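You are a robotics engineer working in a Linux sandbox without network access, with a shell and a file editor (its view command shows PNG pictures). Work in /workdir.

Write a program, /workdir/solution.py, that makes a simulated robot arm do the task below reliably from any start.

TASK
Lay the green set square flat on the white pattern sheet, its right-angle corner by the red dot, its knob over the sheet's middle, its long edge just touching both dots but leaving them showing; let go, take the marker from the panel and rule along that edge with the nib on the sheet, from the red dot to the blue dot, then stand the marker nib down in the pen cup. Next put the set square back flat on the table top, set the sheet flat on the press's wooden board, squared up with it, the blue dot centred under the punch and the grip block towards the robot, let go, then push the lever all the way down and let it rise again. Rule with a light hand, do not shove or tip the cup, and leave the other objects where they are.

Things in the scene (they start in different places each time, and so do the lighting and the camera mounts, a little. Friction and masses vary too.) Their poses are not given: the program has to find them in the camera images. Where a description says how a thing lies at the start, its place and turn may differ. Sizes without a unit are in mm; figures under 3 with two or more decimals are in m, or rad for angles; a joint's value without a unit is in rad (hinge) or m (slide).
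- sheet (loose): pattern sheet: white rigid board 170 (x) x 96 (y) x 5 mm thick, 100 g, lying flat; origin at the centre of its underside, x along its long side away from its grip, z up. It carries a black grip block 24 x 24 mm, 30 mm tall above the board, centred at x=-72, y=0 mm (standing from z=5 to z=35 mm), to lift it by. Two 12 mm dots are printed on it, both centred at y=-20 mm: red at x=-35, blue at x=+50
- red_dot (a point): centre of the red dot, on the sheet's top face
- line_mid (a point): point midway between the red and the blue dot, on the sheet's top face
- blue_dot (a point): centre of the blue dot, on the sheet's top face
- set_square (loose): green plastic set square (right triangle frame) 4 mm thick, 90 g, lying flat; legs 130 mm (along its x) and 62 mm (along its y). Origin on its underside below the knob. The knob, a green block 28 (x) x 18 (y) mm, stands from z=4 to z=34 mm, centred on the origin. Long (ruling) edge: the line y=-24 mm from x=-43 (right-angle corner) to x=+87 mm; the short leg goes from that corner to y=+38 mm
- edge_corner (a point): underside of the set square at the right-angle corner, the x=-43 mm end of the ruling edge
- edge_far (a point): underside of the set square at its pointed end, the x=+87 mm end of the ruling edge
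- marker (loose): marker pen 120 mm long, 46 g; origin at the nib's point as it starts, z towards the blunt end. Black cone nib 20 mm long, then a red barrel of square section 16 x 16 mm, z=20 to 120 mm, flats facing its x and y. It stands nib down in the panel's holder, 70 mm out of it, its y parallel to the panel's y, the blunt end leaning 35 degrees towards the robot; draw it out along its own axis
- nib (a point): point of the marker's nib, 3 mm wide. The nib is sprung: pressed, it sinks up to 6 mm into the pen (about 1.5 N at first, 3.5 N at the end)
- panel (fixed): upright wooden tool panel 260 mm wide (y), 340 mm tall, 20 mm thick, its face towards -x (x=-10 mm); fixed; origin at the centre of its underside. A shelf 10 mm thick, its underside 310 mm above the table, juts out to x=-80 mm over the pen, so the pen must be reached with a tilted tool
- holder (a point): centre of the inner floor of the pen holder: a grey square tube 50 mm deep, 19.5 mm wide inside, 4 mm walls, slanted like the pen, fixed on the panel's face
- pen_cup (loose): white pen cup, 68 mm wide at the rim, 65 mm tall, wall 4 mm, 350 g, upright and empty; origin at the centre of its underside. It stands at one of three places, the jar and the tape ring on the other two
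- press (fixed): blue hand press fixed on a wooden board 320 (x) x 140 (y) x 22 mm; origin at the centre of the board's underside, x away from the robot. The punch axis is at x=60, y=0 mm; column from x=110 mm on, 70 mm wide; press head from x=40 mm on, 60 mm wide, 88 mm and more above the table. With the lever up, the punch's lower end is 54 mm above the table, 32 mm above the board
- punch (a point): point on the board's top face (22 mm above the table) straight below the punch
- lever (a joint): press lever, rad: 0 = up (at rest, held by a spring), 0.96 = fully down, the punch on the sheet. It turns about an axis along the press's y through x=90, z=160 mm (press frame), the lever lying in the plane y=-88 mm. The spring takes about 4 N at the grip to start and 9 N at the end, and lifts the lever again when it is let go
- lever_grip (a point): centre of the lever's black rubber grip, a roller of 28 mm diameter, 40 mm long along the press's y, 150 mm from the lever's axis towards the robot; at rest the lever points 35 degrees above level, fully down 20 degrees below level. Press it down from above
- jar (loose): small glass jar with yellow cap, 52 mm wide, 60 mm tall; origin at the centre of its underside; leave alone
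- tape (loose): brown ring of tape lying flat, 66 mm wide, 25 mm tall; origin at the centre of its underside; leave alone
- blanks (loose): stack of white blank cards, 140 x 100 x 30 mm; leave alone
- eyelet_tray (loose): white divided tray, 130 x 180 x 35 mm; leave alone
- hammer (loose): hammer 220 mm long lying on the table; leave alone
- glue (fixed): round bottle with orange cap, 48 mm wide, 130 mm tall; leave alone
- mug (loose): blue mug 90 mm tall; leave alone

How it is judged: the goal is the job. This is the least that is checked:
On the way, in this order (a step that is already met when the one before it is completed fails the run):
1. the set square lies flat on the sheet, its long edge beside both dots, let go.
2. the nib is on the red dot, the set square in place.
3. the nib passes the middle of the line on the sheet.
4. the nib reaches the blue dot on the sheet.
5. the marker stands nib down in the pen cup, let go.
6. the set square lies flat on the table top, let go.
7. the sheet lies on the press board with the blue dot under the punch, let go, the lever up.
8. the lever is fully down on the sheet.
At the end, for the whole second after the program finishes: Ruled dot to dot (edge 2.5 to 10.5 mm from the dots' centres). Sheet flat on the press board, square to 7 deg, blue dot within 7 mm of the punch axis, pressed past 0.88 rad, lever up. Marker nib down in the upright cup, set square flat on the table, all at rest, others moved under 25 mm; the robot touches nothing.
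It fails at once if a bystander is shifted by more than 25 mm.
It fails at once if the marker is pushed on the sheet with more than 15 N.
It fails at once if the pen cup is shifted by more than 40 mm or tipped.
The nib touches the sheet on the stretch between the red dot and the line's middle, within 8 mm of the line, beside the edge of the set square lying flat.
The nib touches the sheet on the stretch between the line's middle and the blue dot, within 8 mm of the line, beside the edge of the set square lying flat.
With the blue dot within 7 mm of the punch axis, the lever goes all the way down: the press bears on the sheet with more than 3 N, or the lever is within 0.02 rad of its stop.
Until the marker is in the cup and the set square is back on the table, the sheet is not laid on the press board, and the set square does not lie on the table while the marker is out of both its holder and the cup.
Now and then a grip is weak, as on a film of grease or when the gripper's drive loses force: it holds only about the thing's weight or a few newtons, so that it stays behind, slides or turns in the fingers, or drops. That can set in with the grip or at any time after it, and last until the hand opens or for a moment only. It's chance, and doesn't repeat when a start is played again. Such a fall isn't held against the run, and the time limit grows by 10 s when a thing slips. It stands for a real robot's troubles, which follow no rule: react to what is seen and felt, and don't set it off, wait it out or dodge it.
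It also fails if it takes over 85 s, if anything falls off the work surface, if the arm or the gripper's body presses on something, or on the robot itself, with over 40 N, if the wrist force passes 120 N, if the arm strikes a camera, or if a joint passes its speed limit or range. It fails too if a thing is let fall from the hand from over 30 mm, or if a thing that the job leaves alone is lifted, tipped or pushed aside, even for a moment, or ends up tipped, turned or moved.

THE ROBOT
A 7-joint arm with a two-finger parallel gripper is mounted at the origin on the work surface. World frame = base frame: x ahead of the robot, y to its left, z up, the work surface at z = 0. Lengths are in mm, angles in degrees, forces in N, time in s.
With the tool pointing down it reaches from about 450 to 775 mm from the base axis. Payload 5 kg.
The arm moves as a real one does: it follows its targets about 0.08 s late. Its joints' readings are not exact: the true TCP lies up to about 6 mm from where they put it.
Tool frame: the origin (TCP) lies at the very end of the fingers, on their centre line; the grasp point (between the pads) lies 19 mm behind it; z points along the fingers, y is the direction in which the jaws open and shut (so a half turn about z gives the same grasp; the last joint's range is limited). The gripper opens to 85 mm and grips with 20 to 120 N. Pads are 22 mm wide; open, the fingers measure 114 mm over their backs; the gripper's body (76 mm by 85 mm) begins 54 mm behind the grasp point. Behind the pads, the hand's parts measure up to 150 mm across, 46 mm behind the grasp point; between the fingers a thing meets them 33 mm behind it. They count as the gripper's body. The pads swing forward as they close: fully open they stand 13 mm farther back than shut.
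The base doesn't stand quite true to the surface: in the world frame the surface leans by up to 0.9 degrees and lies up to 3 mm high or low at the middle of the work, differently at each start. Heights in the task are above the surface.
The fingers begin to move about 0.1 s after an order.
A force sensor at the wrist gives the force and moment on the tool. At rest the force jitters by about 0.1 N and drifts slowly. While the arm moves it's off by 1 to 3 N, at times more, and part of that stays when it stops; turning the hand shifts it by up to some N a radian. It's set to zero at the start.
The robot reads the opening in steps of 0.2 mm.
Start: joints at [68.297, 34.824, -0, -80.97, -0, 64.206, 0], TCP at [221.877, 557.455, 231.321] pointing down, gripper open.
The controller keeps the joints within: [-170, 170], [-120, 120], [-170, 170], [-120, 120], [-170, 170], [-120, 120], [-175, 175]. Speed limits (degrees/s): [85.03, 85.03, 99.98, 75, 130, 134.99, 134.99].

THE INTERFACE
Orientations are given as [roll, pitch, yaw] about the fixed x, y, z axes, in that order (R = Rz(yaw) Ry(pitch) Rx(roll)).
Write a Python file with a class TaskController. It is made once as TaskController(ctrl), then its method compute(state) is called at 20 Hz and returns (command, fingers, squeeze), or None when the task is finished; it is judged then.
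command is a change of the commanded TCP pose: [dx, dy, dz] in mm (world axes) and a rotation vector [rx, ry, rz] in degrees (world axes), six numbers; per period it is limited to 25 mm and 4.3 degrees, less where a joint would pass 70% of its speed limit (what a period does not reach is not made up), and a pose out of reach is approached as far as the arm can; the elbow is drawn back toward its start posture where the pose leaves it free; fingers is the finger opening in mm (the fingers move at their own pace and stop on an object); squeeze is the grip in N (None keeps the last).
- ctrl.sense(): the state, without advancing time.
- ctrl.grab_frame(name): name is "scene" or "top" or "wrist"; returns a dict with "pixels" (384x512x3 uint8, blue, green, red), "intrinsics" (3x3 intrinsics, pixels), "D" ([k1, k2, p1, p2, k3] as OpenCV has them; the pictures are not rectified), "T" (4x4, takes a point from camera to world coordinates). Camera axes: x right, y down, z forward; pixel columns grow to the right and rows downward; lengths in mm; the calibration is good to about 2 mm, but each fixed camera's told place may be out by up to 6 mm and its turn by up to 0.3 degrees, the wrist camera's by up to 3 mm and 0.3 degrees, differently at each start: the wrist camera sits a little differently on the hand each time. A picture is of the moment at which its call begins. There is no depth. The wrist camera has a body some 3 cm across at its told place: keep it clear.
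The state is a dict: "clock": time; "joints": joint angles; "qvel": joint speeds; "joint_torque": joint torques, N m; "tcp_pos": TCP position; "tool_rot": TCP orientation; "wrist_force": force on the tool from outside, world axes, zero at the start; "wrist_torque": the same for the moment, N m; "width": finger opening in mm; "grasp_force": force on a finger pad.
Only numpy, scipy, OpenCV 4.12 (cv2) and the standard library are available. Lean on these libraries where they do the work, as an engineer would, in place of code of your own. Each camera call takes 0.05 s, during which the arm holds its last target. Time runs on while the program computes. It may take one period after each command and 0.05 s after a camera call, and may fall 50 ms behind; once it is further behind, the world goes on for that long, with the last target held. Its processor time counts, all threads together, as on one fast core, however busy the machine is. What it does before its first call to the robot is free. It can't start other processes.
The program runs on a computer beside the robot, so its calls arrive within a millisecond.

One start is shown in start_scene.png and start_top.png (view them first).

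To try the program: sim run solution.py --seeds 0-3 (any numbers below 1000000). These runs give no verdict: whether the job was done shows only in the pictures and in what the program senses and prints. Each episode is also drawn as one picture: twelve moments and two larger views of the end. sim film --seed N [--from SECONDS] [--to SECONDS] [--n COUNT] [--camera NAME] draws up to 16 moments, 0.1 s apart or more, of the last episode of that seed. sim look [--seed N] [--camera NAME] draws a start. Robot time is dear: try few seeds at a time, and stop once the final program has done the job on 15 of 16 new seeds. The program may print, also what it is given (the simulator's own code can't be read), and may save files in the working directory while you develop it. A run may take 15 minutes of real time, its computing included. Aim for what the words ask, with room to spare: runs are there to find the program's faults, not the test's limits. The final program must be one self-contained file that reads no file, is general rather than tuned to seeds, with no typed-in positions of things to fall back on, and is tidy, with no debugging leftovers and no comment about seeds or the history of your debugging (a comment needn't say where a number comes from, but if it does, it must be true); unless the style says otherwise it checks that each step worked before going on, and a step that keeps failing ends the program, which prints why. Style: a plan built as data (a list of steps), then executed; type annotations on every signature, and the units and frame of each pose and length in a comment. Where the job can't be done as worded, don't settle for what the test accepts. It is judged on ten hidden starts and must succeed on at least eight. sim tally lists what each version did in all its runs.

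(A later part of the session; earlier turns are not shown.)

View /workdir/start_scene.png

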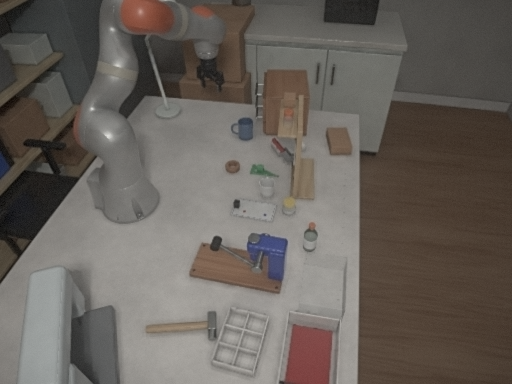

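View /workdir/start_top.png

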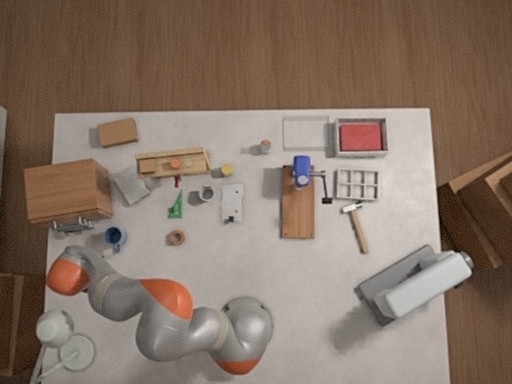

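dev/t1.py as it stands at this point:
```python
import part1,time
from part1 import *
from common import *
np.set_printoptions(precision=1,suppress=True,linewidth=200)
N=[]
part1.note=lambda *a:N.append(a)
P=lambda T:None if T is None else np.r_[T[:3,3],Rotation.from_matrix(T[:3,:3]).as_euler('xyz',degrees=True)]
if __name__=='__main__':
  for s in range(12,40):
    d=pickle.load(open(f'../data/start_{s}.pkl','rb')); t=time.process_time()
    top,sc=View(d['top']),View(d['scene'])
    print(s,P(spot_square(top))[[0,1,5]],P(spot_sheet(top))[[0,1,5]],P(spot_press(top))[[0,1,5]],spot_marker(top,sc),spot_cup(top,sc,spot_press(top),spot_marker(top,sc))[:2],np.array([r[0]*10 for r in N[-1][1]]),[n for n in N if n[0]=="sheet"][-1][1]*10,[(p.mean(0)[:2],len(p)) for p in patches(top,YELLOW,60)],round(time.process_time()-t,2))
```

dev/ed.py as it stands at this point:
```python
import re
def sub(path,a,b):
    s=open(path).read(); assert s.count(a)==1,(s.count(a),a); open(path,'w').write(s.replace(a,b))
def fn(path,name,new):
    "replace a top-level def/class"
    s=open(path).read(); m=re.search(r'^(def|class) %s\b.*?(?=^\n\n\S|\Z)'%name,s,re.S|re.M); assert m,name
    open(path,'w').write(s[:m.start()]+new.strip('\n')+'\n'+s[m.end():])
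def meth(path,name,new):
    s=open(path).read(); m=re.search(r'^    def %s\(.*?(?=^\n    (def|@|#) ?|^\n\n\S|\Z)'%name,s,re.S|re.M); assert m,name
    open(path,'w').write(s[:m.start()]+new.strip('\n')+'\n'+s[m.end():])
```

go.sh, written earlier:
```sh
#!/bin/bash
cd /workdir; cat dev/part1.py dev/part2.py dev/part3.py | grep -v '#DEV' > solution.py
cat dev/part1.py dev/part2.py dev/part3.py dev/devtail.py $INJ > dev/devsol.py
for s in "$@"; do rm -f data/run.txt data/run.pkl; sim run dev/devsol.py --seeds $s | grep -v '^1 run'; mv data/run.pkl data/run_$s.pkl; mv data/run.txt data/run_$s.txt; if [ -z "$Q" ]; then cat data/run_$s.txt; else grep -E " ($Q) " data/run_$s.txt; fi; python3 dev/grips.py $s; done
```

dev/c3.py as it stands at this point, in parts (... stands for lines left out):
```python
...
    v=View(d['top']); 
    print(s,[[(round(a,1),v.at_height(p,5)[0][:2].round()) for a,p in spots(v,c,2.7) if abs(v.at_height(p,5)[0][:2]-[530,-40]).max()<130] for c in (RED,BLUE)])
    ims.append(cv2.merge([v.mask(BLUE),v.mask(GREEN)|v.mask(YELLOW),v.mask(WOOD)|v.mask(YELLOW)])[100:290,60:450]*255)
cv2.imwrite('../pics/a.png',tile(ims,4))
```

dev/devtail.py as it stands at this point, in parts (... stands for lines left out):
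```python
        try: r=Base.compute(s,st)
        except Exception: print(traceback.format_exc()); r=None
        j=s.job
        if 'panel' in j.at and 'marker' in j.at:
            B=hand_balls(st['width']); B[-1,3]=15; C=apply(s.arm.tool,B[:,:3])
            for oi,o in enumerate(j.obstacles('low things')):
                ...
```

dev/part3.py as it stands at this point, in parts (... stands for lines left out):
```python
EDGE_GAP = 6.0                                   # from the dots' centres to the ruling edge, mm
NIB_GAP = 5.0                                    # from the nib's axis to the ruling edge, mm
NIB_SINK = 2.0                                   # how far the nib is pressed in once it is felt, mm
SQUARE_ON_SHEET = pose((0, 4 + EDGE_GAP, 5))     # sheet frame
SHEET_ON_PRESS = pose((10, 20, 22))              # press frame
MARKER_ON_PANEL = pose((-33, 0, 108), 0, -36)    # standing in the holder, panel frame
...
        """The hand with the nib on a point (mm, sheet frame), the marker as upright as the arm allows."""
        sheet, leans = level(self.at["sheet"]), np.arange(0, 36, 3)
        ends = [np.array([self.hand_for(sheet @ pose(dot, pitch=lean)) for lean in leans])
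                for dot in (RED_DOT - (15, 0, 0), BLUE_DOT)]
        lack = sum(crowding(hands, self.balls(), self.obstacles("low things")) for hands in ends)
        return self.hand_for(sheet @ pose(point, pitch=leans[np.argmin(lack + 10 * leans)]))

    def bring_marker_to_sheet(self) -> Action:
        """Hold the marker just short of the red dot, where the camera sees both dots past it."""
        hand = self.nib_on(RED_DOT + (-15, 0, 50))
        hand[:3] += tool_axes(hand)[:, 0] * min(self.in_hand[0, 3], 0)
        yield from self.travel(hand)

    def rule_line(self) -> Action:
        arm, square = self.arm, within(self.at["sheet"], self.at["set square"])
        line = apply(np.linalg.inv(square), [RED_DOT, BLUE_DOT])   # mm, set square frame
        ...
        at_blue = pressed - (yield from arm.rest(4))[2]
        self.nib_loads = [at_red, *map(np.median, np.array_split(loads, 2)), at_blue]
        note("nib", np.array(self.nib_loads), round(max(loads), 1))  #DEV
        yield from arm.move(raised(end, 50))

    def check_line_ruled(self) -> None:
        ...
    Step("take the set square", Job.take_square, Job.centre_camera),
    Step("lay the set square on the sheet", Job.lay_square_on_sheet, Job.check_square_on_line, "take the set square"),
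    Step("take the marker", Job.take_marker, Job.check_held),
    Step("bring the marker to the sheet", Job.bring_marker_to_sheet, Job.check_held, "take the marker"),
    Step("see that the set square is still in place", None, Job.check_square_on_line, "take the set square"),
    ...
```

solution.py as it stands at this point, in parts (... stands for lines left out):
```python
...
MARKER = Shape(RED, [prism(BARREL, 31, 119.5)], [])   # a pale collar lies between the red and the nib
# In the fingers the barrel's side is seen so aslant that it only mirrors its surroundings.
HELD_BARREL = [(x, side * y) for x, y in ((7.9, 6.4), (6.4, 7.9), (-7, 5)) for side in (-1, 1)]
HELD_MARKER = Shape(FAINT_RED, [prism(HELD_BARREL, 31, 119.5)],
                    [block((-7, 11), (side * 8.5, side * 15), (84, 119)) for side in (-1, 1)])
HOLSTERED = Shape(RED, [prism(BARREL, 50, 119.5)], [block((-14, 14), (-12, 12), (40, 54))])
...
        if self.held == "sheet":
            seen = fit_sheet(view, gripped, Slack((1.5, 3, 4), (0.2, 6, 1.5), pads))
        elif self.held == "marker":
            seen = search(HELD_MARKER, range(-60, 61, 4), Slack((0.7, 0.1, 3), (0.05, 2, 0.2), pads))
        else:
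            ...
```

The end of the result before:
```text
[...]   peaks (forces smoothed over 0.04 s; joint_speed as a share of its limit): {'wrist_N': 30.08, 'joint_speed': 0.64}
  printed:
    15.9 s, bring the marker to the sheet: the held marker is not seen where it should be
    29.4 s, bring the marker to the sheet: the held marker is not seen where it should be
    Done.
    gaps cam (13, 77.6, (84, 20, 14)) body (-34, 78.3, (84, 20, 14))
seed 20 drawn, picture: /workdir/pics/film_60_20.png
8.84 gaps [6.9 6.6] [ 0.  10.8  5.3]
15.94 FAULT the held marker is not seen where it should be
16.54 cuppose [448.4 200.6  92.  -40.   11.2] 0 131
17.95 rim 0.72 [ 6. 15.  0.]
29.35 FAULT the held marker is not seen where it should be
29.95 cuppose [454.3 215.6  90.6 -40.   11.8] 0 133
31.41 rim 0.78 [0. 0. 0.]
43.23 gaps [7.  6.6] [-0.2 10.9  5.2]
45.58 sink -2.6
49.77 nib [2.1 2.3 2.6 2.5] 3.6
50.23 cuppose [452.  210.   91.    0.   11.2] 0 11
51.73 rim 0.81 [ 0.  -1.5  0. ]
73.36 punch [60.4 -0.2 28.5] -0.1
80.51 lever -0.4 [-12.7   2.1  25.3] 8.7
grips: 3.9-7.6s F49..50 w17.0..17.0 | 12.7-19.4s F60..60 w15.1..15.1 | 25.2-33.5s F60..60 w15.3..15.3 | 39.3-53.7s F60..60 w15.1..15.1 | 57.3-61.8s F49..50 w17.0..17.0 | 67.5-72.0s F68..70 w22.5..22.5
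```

```bash
cd /workdir/dev; sed -i "s/if 'panel' in j.at and 'marker' in j.at:/if 'panel' in j.at and 'marker' in j.at and not (s.arm.opening==4 and abs(within(j.at['press'],s.arm.tool)[1,3]+88)<3):/" devtail.py; mkdir -p ../data/keep; cp ../data/run_*.pkl ../data/keep/; cat > c9.py <<'E'
from t1 import *
import glob
ims=[]
for fn in sorted(glob.glob('../data/keep/run_*.pkl')):
    L=pickle.load(open(fn,'rb'))
    for j,nm,at,k in L['notes']:
        t,n,f,st=L['frames'][j]
        if nm=='HELD_MARKER' and any(x in fn for x in('_20','_12','_29','_1.')):
            v=View(f); im=cv2.resize(f['pixels'][165:300,170:270],None,fx=2,fy=2,interpolation=cv2.INTER_CUBIC)
            for q in v.project(apply(at,outline(v,HELD_MARKER,at)[0])): cv2.circle(im,tuple(np.rint((q-(170,165))*2+.5).astype(int)),0,(0,255,255),-1)
            cv2.putText(im,f'{fn[17:-4]} {t:.1f}',(2,14),0,.5,(0,255,255),1)
            ims.append(im)
cv2.imwrite('../pics/a.png',tile(ims,9))
E
python3 c9.py; grep -h HELD ../data/run_{20,12,29,1}.txt
```

View /workdir/pics/a.png

```text
13.14 fit HELD_MARKER [603.  255.1 124.2   0.  -35.5  -6.9] 23 38
14.24 fit HELD_MARKER [570.3 259.1 166.9   0.  -34.6  -6.8] 23 34
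15.94 fit HELD_MARKER [457.8  -3.1  87.   -0.   31.   -5.1] 7 17
16.54 fit HELD_MARKER [452.9  -2.7  90.5   0.   34.4  -5. ] 5 24
17.95 fit HELD_MARKER [446.4 202.3  97.   -0.   -9.6 -39.8] 21 33
25.65 fit HELD_MARKER [469.7 201.6  16.9   0.  -34.3 -38.7] 25 39
26.95 fit HELD_MARKER [436.2 228.5  80.4   0.  -34.3 -38.7] 22 36
29.35 fit HELD_MARKER [511.7  -7.8  64.6  -0.    1.9  -5. ] 9 33
29.95 fit HELD_MARKER [512.   -7.9  64.7  -0.    1.9  -5. ] 10 33
31.41 fit HELD_MARKER [454.8 215.3  95.5  -0.  -11.2 -39.9] 16 37
39.73 fit HELD_MARKER [469.2 202.   18.    0.  -34.2 -40.2] 27 39
41.02 fit HELD_MARKER [436.8 229.3  80.1   0.  -33.9 -40.1] 25 38
43.23 fit HELD_MARKER [513.4  -8.   65.3  -0.    0.9  -5. ] 11 33
50.23 fit HELD_MARKER [616.  -15.2  60.2  -0.    0.2  -5. ] 20 34
51.73 fit HELD_MARKER [450.4 210.   96.5   0.   -9.9   0. ] 15 33
12.74 fit HELD_MARKER [593.1 256.7 127.5   0.  -35.   -3.4] 26 33
13.84 fit HELD_MARKER [560.7 258.6 170.3   0.  -34.8  -3.4] 29 34
15.54 fit HELD_MARKER [456.5  13.8  82.8  -0.   25.6  -2.6] 6 18
16.14 fit HELD_MARKER [456.5  13.9  82.9  -0.   25.6  -2.5] 6 18
17.71 fit HELD_MARKER [530.3 174.   88.6  -0.  -25.9 -19.9] 29 33
24.96 fit HELD_MARKER [562.  165.1  23.1   0.  -33.6 -19.8] 24 34
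26.26 fit HELD_MARKER [523.6 180.8  87.8   0.1 -33.9 -19.8] 26 37
28.21 fit HELD_MARKER [504.4  12.3  61.9  -0.1  -0.1  -2.6] 22 37
35.26 fit HELD_MARKER [601.7  10.3  63.1  -0.    2.6  -2.5] 24 33
37.21 fit HELD_MARKER [532.  175.9  88.3  -0.  -28.6 -19.9] 27 33
12.95 fit HELD_MARKER [611.5 260.3 121.8   0.  -35.6  -5.7] 34 40
14.05 fit HELD_MARKER [580.4 263.4 165.3   0.  -35.5  -5.7] 36 39
15.75 fit HELD_MARKER [411.6 -19.2  61.4   0.    3.1   3.8] 34 39
22.70 fit HELD_MARKER [513.4 -10.7  59.5  -0.    2.9   3.8] 33 37
23.55 fit HELD_MARKER [623.   55.1  88.6  -0.  -25.8   0.1] 35 40
12.52 fit HELD_MARKER [635.9 298.7 122.8   0.  -34.1  -4.4] 30 33
13.62 fit HELD_MARKER [604.8 301.  166.9   0.  -34.2  -4.4] 30 33
15.22 fit HELD_MARKER [468.1  -0.6  59.4  -0.    0.6  -6.1] 19 33
22.27 fit HELD_MARKER [573.9 -10.1  58.6  -0.   -0.3  -5.9] 21 33
23.27 fit HELD_MARKER [447.3 154.9  96.   -0.    9.1   0. ] 24 33
```

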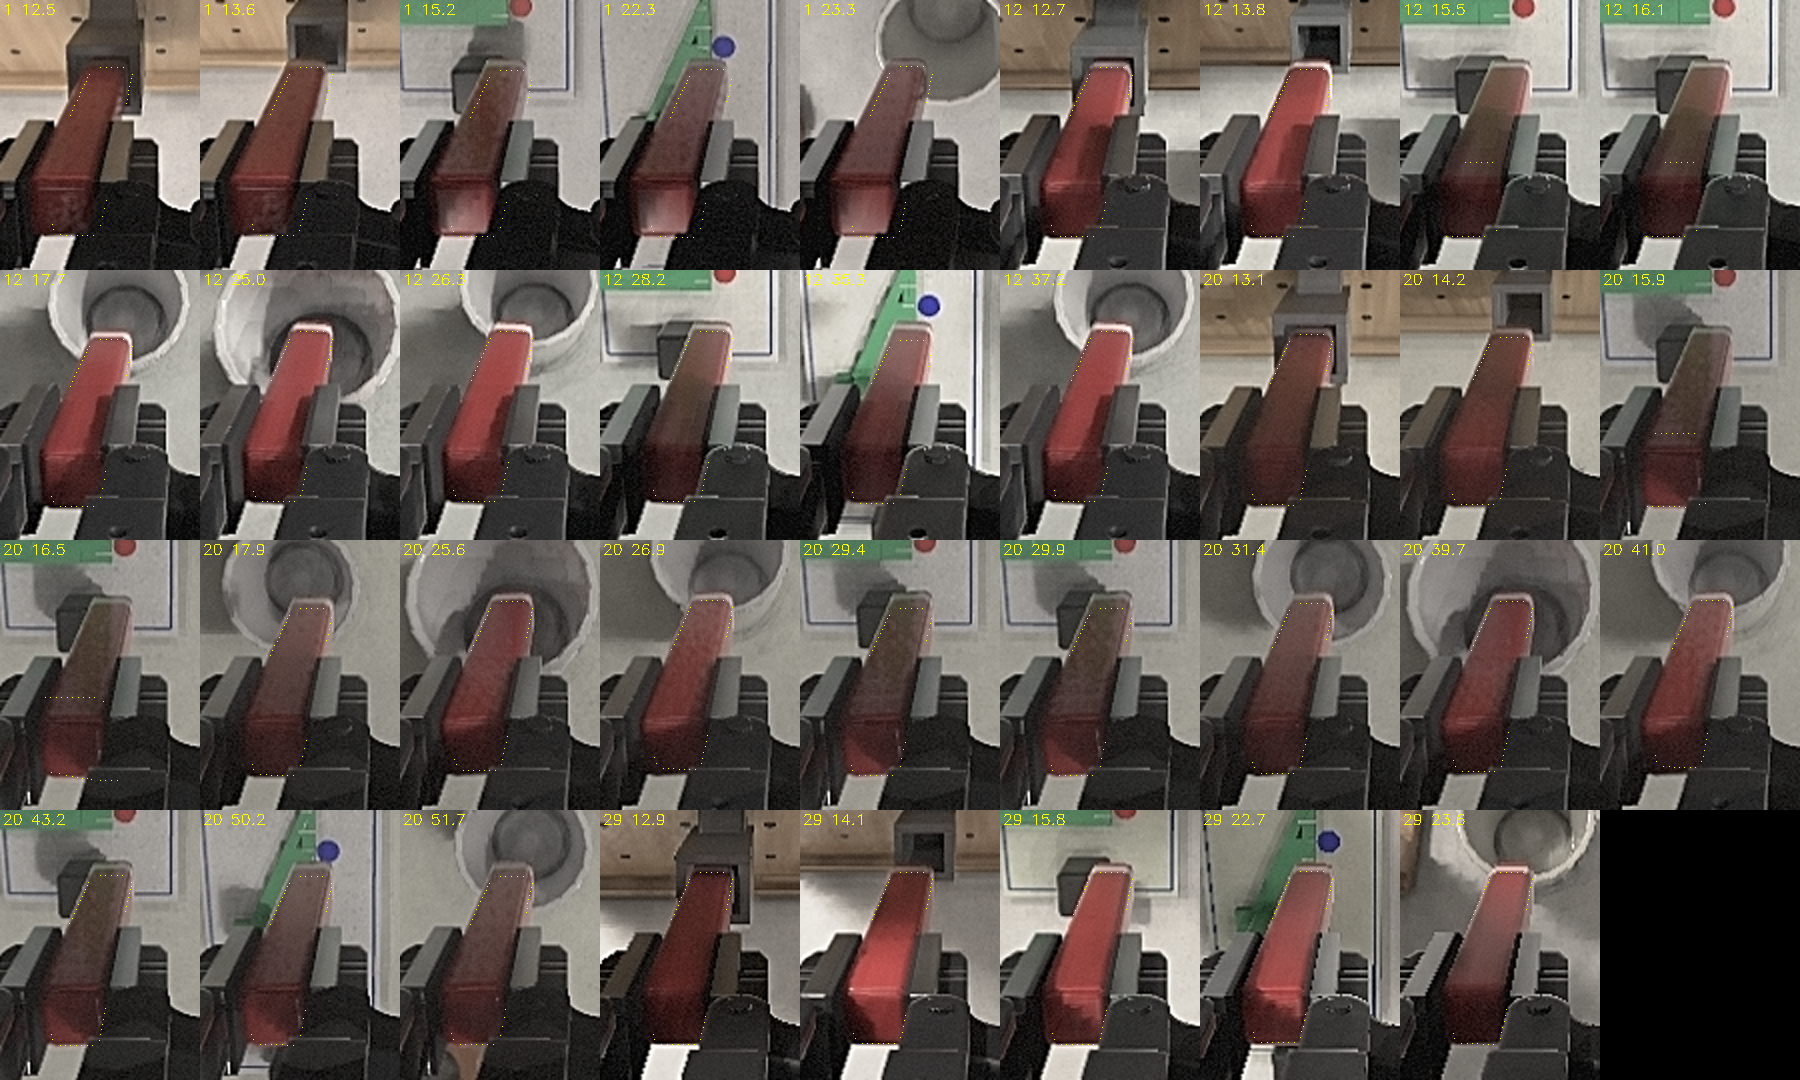

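```bash
cd /workdir/dev; python3 - <<'E'
from ed import *
p='part3.py'
meth(p,'bring_marker_to_sheet','''
    def bring_marker_to_sheet(self) -> Action:
        """Hold the marker beside the red dot: both dots show, and the barrel does not mirror the green."""
        hand = self.nib_on(RED_DOT + HOVER)
        hand[:3] += tool_axes(hand)[:, 0] * self.in_hand[0, 3]
        yield from self.travel(hand)
''')
sub(p,"SQUARE_ON_SHEET = pose","HOVER = np.array([-8, -30, 50])                  # from a dot to the nib while looking, mm, sheet frame\nSQUARE_ON_SHEET = pose")
sub(p,"RED_DOT - (15, 0, 0)","RED_DOT - (25, 0, 0)")
sub(p,"        yield from arm.move(raised(end, 50))","        yield from arm.move(self.nib_on(BLUE_DOT + HOVER))")
E
cat > inj.sh <<'E'
#!/bin/bash
# seed stepname delay periods
cat > /workdir/dev/inj_tmp.py <<F
def inject(s,st,r):
    T=[t for t,k,a in LOG.get('text',[]) if k=='step' and a[0].startswith("$2")]
    if T and st['clock']>T[0]+$3 and LOG.get('inj',0)<${4:-5}:
        LOG['inj']=LOG.get('inj',0)+1; LOG.setdefault('w',st['width']+${5:-5}); return r[0],LOG['w'],r[2]
    return r
F
INJ=dev/inj_tmp.py /workdir/dev/go.sh $1
E
chmod +x inj.sh; export Q='FAULT|gaps|nib|sink|lever|punch|route|makeup|rim|cuppose|mgrasp|handy|fit MARKER|held marker'; ./inj.sh 20 bring 0.1; ./inj.sh 3 bring 1.0
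```

```text
seed 20: stopped at 95.01 s: out of time (95.01 s, 0.58 s of it while the program computed)
  peaks (forces smoothed over 0.04 s; joint_speed as a share of its limit): {'wrist_N': 31.61, 'joint_speed': 0.64}
  printed:
    14.7 s, bring the marker to the sheet: it slipped out of the fingers
    20.9 s, take the marker: the hand ran into something
    30.5 s, take the marker: it slipped out of the fingers
seed 20 drawn, picture: /workdir/pics/film_61_20.png
8.73 gaps [6.9 6.5] [-0.2 10.7  5.3]
8.73 mgrasp holder [564.5 259.8 180.6  -6.8  36. ] 16
13.03 held marker [-0.4 -0.   0.9] 0.3 [-1.   0.  87.1]
14.13 held marker [-0.8 -0.1  0.4] 0.5 [-1.7  0.1 87.6]
14.73 FAULT it slipped out of the fingers
17.88 fit MARKER [ 596.2  180.3    8.6   83.5  -86.4 -130.3] 113 157
17.88 mgrasp out [536.  244.4   9.2 -46.8  48. ] 534
19.87 fit MARKER [ 596.9  179.8    3.6   68.6  -86.3 -115. ] 73 75
20.87 FAULT the hand ran into something
24.92 fit MARKER [ 596.5  180.1    9.7   95.1  -87.7 -141.8] 113 157
24.92 mgrasp out [536.1 244.1   9.4 -46.7  48. ] 556
26.88 fit MARKER [ 596.9  179.8    4.2   76.8  -86.6 -123.2] 71 75
30.53 FAULT it slipped out of the fingers
34.93 fit MARKER [ 595.6  180.8    9.2   96.   -87.9 -142.6] 116 158
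34.93 mgrasp out [535.1 244.8   8.9 -46.6  48. ] 543
36.91 fit MARKER [ 596.4  180.7    3.6   75.3  -86.7 -121.5] 75 75
40.86 cuppose [451.4 174.3  86.7  80.  -15.2] 0 207
44.51 rim 0.74 [7.5 1.5 0. ]
49.86 fit MARKER [463.  218.5   4.2   4.8 -32.4  70.8] 101 118
49.86 mgrasp cup [454.5 171.7  78.2  79.7  32.7] 35
52.94 fit MARKER [465.1 219.    3.7   5.3 -32.9  70.1] 44 44
54.69 held marker [-0.  -0.   1.2] -0.4 [ 0.6  0.  86.8]
55.99 held marker [-0.2  0.   1.4] 1.1 [-2.2 -0.  86.6]
58.44 held marker [-0.4 -0.   2.1] 1.3 [-2.9  0.  85.9]
58.44 gaps [6.8 6.5] [-0.4 10.7  5.2]
61.19 sink -4.8
65.39 nib [2.1 2.2 2.1 3.1] 2.8
65.89 cuppose [453.7 196.5  90.6   0.   11.1] 0 11
67.29 rim 0.73 [-1.5  1.5  0. ]
88.93 punch [60.4 -0.3 28.7] -0.1
grips: 3.9-7.5s F49..49 w17.0..17.0 | 12.6-14.7s F0..60 w6.9..20.1 | 30.2-30.5s F0..60 w5.0..16.0 | 40.2-46.4s F60..60 w14.3..14.3 | 54.2-69.3s F60..60 w15.1..15.1 | 72.9-77.3s F49..50 w17.0..17.0 | 83.1-87.6s F68..71 w22.5..22.5
seed 3: ran (44.77 s, 0.72 s of it while the program computed)
  peaks (forces smoothed over 0.04 s; joint_speed as a share of its limit): {'wrist_N': 105.74, 'joint_speed': 0.59}
  printed:
    14.6 s, bring the marker to the sheet: it slipped out of the fingers
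    19.0 s, take the marker: the arm does not get there
    23.9 s, take the marker: the arm does not get there
    28.8 s, take the marker: the arm does not get there
    33.7 s, take the marker: the arm does not get there
    38.6 s, take the marker: the arm does not get there
    43.5 s, take the marker: the arm does not get there
    Giving up: 'take the marker' failed 6 times.
    gaps cam (25, 11.0, (40, 133, 5)) body (31, 7.4, (0, 0, 60))
seed 3 drawn, picture: /workdir/pics/film_62_3.png
8.17 gaps [6.2 6.2] [ 0.1 10.2  4.9]
8.17 mgrasp holder [618.3 282.7 181.8  -2.6  36. ] 14
11.97 held marker [-0.6 -0.   1.5] 0.5 [-1.5  0.1 86.5]
13.07 held marker [-0.4 -0.   1.6] 0.5 [-1.4  0.  86.4]
14.57 FAULT it slipped out of the fingers
17.52 fit MARKER [275.6 -38.6  -0.3 -74.9 -74.2 -86.4] 99 148
17.52 mgrasp out [334.4 -19.3   4.1  18.2 -12. ] 8407
17.52 route [[341.0, -30.0, 95.0, 0.0, -16.0], [341.0, -30.0, 95.0, 0.0, -16.0], [346.0, -15.0, 63.0, 18.0, -12.0], [346.0, -15.0, 63.0, 18.0, -12.0]] 2958
18.40 makeup [ 5.7 -0.   0.3 -0.  -0.1] [   3.    33.1   -2.9 -119.8   -3.3   38.7  -14.9]
19.00 FAULT the arm does not get there
20.40 makeup [-1.4 -0.  -0.2  0.  -0.1] [   7.3   16.7   -3.9 -117.     2.1   54.4    2.1]
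22.40 fit MARKER [ 279.5  -39.4  -10.2    8.7  -75.6 -170.4] 95 146
22.40 mgrasp out [336.5 -20.3   5.   18.6 -12. ] 7586
22.40 route [[342.0, -30.0, 95.0, -0.0, -16.0], [342.0, -30.0, 95.0, -0.0, -16.0], [348.0, -16.0, 64.0, 19.0, -12.0], [348.0, -16.0, 64.0, 19.0, -12.0]] 2160
23.27 makeup [ 4.   0.   0.2 -0.  -0. ] [   1.7   33.    -1.4 -119.8   -4.7   38.7  -14.1]
23.88 FAULT the arm does not get there
25.27 makeup [-1.3 -0.1 -0.2  0.  -0.1] [   5.9   16.6   -2.5 -117.1    1.6   54.4    2.4]
27.27 fit MARKER [275.6 -38.9  -3.3 -63.3 -76.6 -98. ] 111 144
27.27 mgrasp out [334.2 -19.8   3.2  18.1 -12. ] 8458
27.27 route [[342.0, -31.0, 95.0, 0.0, -16.0], [342.0, -31.0, 95.0, 0.0, -16.0], [346.0, -16.0, 62.0, 18.0, -12.0], [346.0, -16.0, 62.0, 18.0, -12.0]] 3011
28.16 makeup [ 5.7 -0.   0.2 -0.  -0.1] [   0.9   33.2   -0.5 -119.8   -5.4   38.6  -13.1]
28.76 FAULT the arm does not get there
30.16 makeup [-1.4 -0.  -0.2  0.  -0.1] [   5.2   16.6   -1.7 -117.1    1.3   54.4    2.7]
32.16 fit MARKER [ 277.2  -38.4   -8.9  -41.1  -75.4 -120. ] 106 146
32.16 mgrasp out [335.1 -19.6   2.9  18.  -12. ] 7979
32.16 route [[342.0, -31.0, 95.0, -0.0, -16.0], [342.0, -31.0, 95.0, -0.0, -16.0], [347.0, -16.0, 62.0, 18.0, -12.0], [347.0, -16.0, 62.0, 18.0, -12.0]] 2595
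33.07 makeup [ 4.9 -0.   0.2 -0.  -0. ] [   0.5   33.3   -0.  -119.8   -5.7   38.6  -12.6]
33.67 FAULT the arm does not get there
35.07 makeup [-1.4 -0.  -0.2  0.  -0.1] [   4.6   16.6   -1.1 -117.1    1.1   54.4    2.9]
37.07 fit MARKER [275.4 -38.8  -0.2 -75.7 -74.3 -85.6] 99 147
37.07 mgrasp out [334.2 -19.5   4.   18.2 -12. ] 8498
37.07 route [[342.0, -31.0, 95.0, 0.0, -16.0], [342.0, -31.0, 95.0, 0.0, -16.0], [346.0, -16.0, 63.0, 18.0, -12.0], [346.0, -16.0, 63.0, 18.0, -12.0]] 3036
37.96 makeup [ 5.7  0.   0.2 -0.  -0.1] [   0.2   33.1    0.4 -119.8   -6.1   38.8  -12.4]
38.56 FAULT the arm does not get there
39.96 makeup [-1.4 -0.  -0.2  0.  -0.1] [   4.5   16.6   -0.8 -117.1    1.    54.4    3.1]
41.96 fit MARKER [ 280.4  -39.6  -10.4   14.   -73.9 -175.8] 104 146
41.96 mgrasp out [337.  -20.4   6.3  18.7 -12. ] 7522
41.96 route [[342.0, -31.0, 95.0, 0.0, -16.0], [342.0, -31.0, 95.0, 0.0, -16.0], [349.0, -16.0, 65.0, 19.0, -12.0], [349.0, -16.0, 65.0, 19.0, -12.0]] 2024
42.87 makeup [ 3.7  0.   0.2 -0.   0. ] [  -0.1   32.8    0.7 -119.8   -6.5   39.   -12.7]
43.47 FAULT the arm does not get there
grips: 3.9-7.0s F7..68 w16.5..17.9 | 11.5-14.6s F0..60 w6.9..20.1
```

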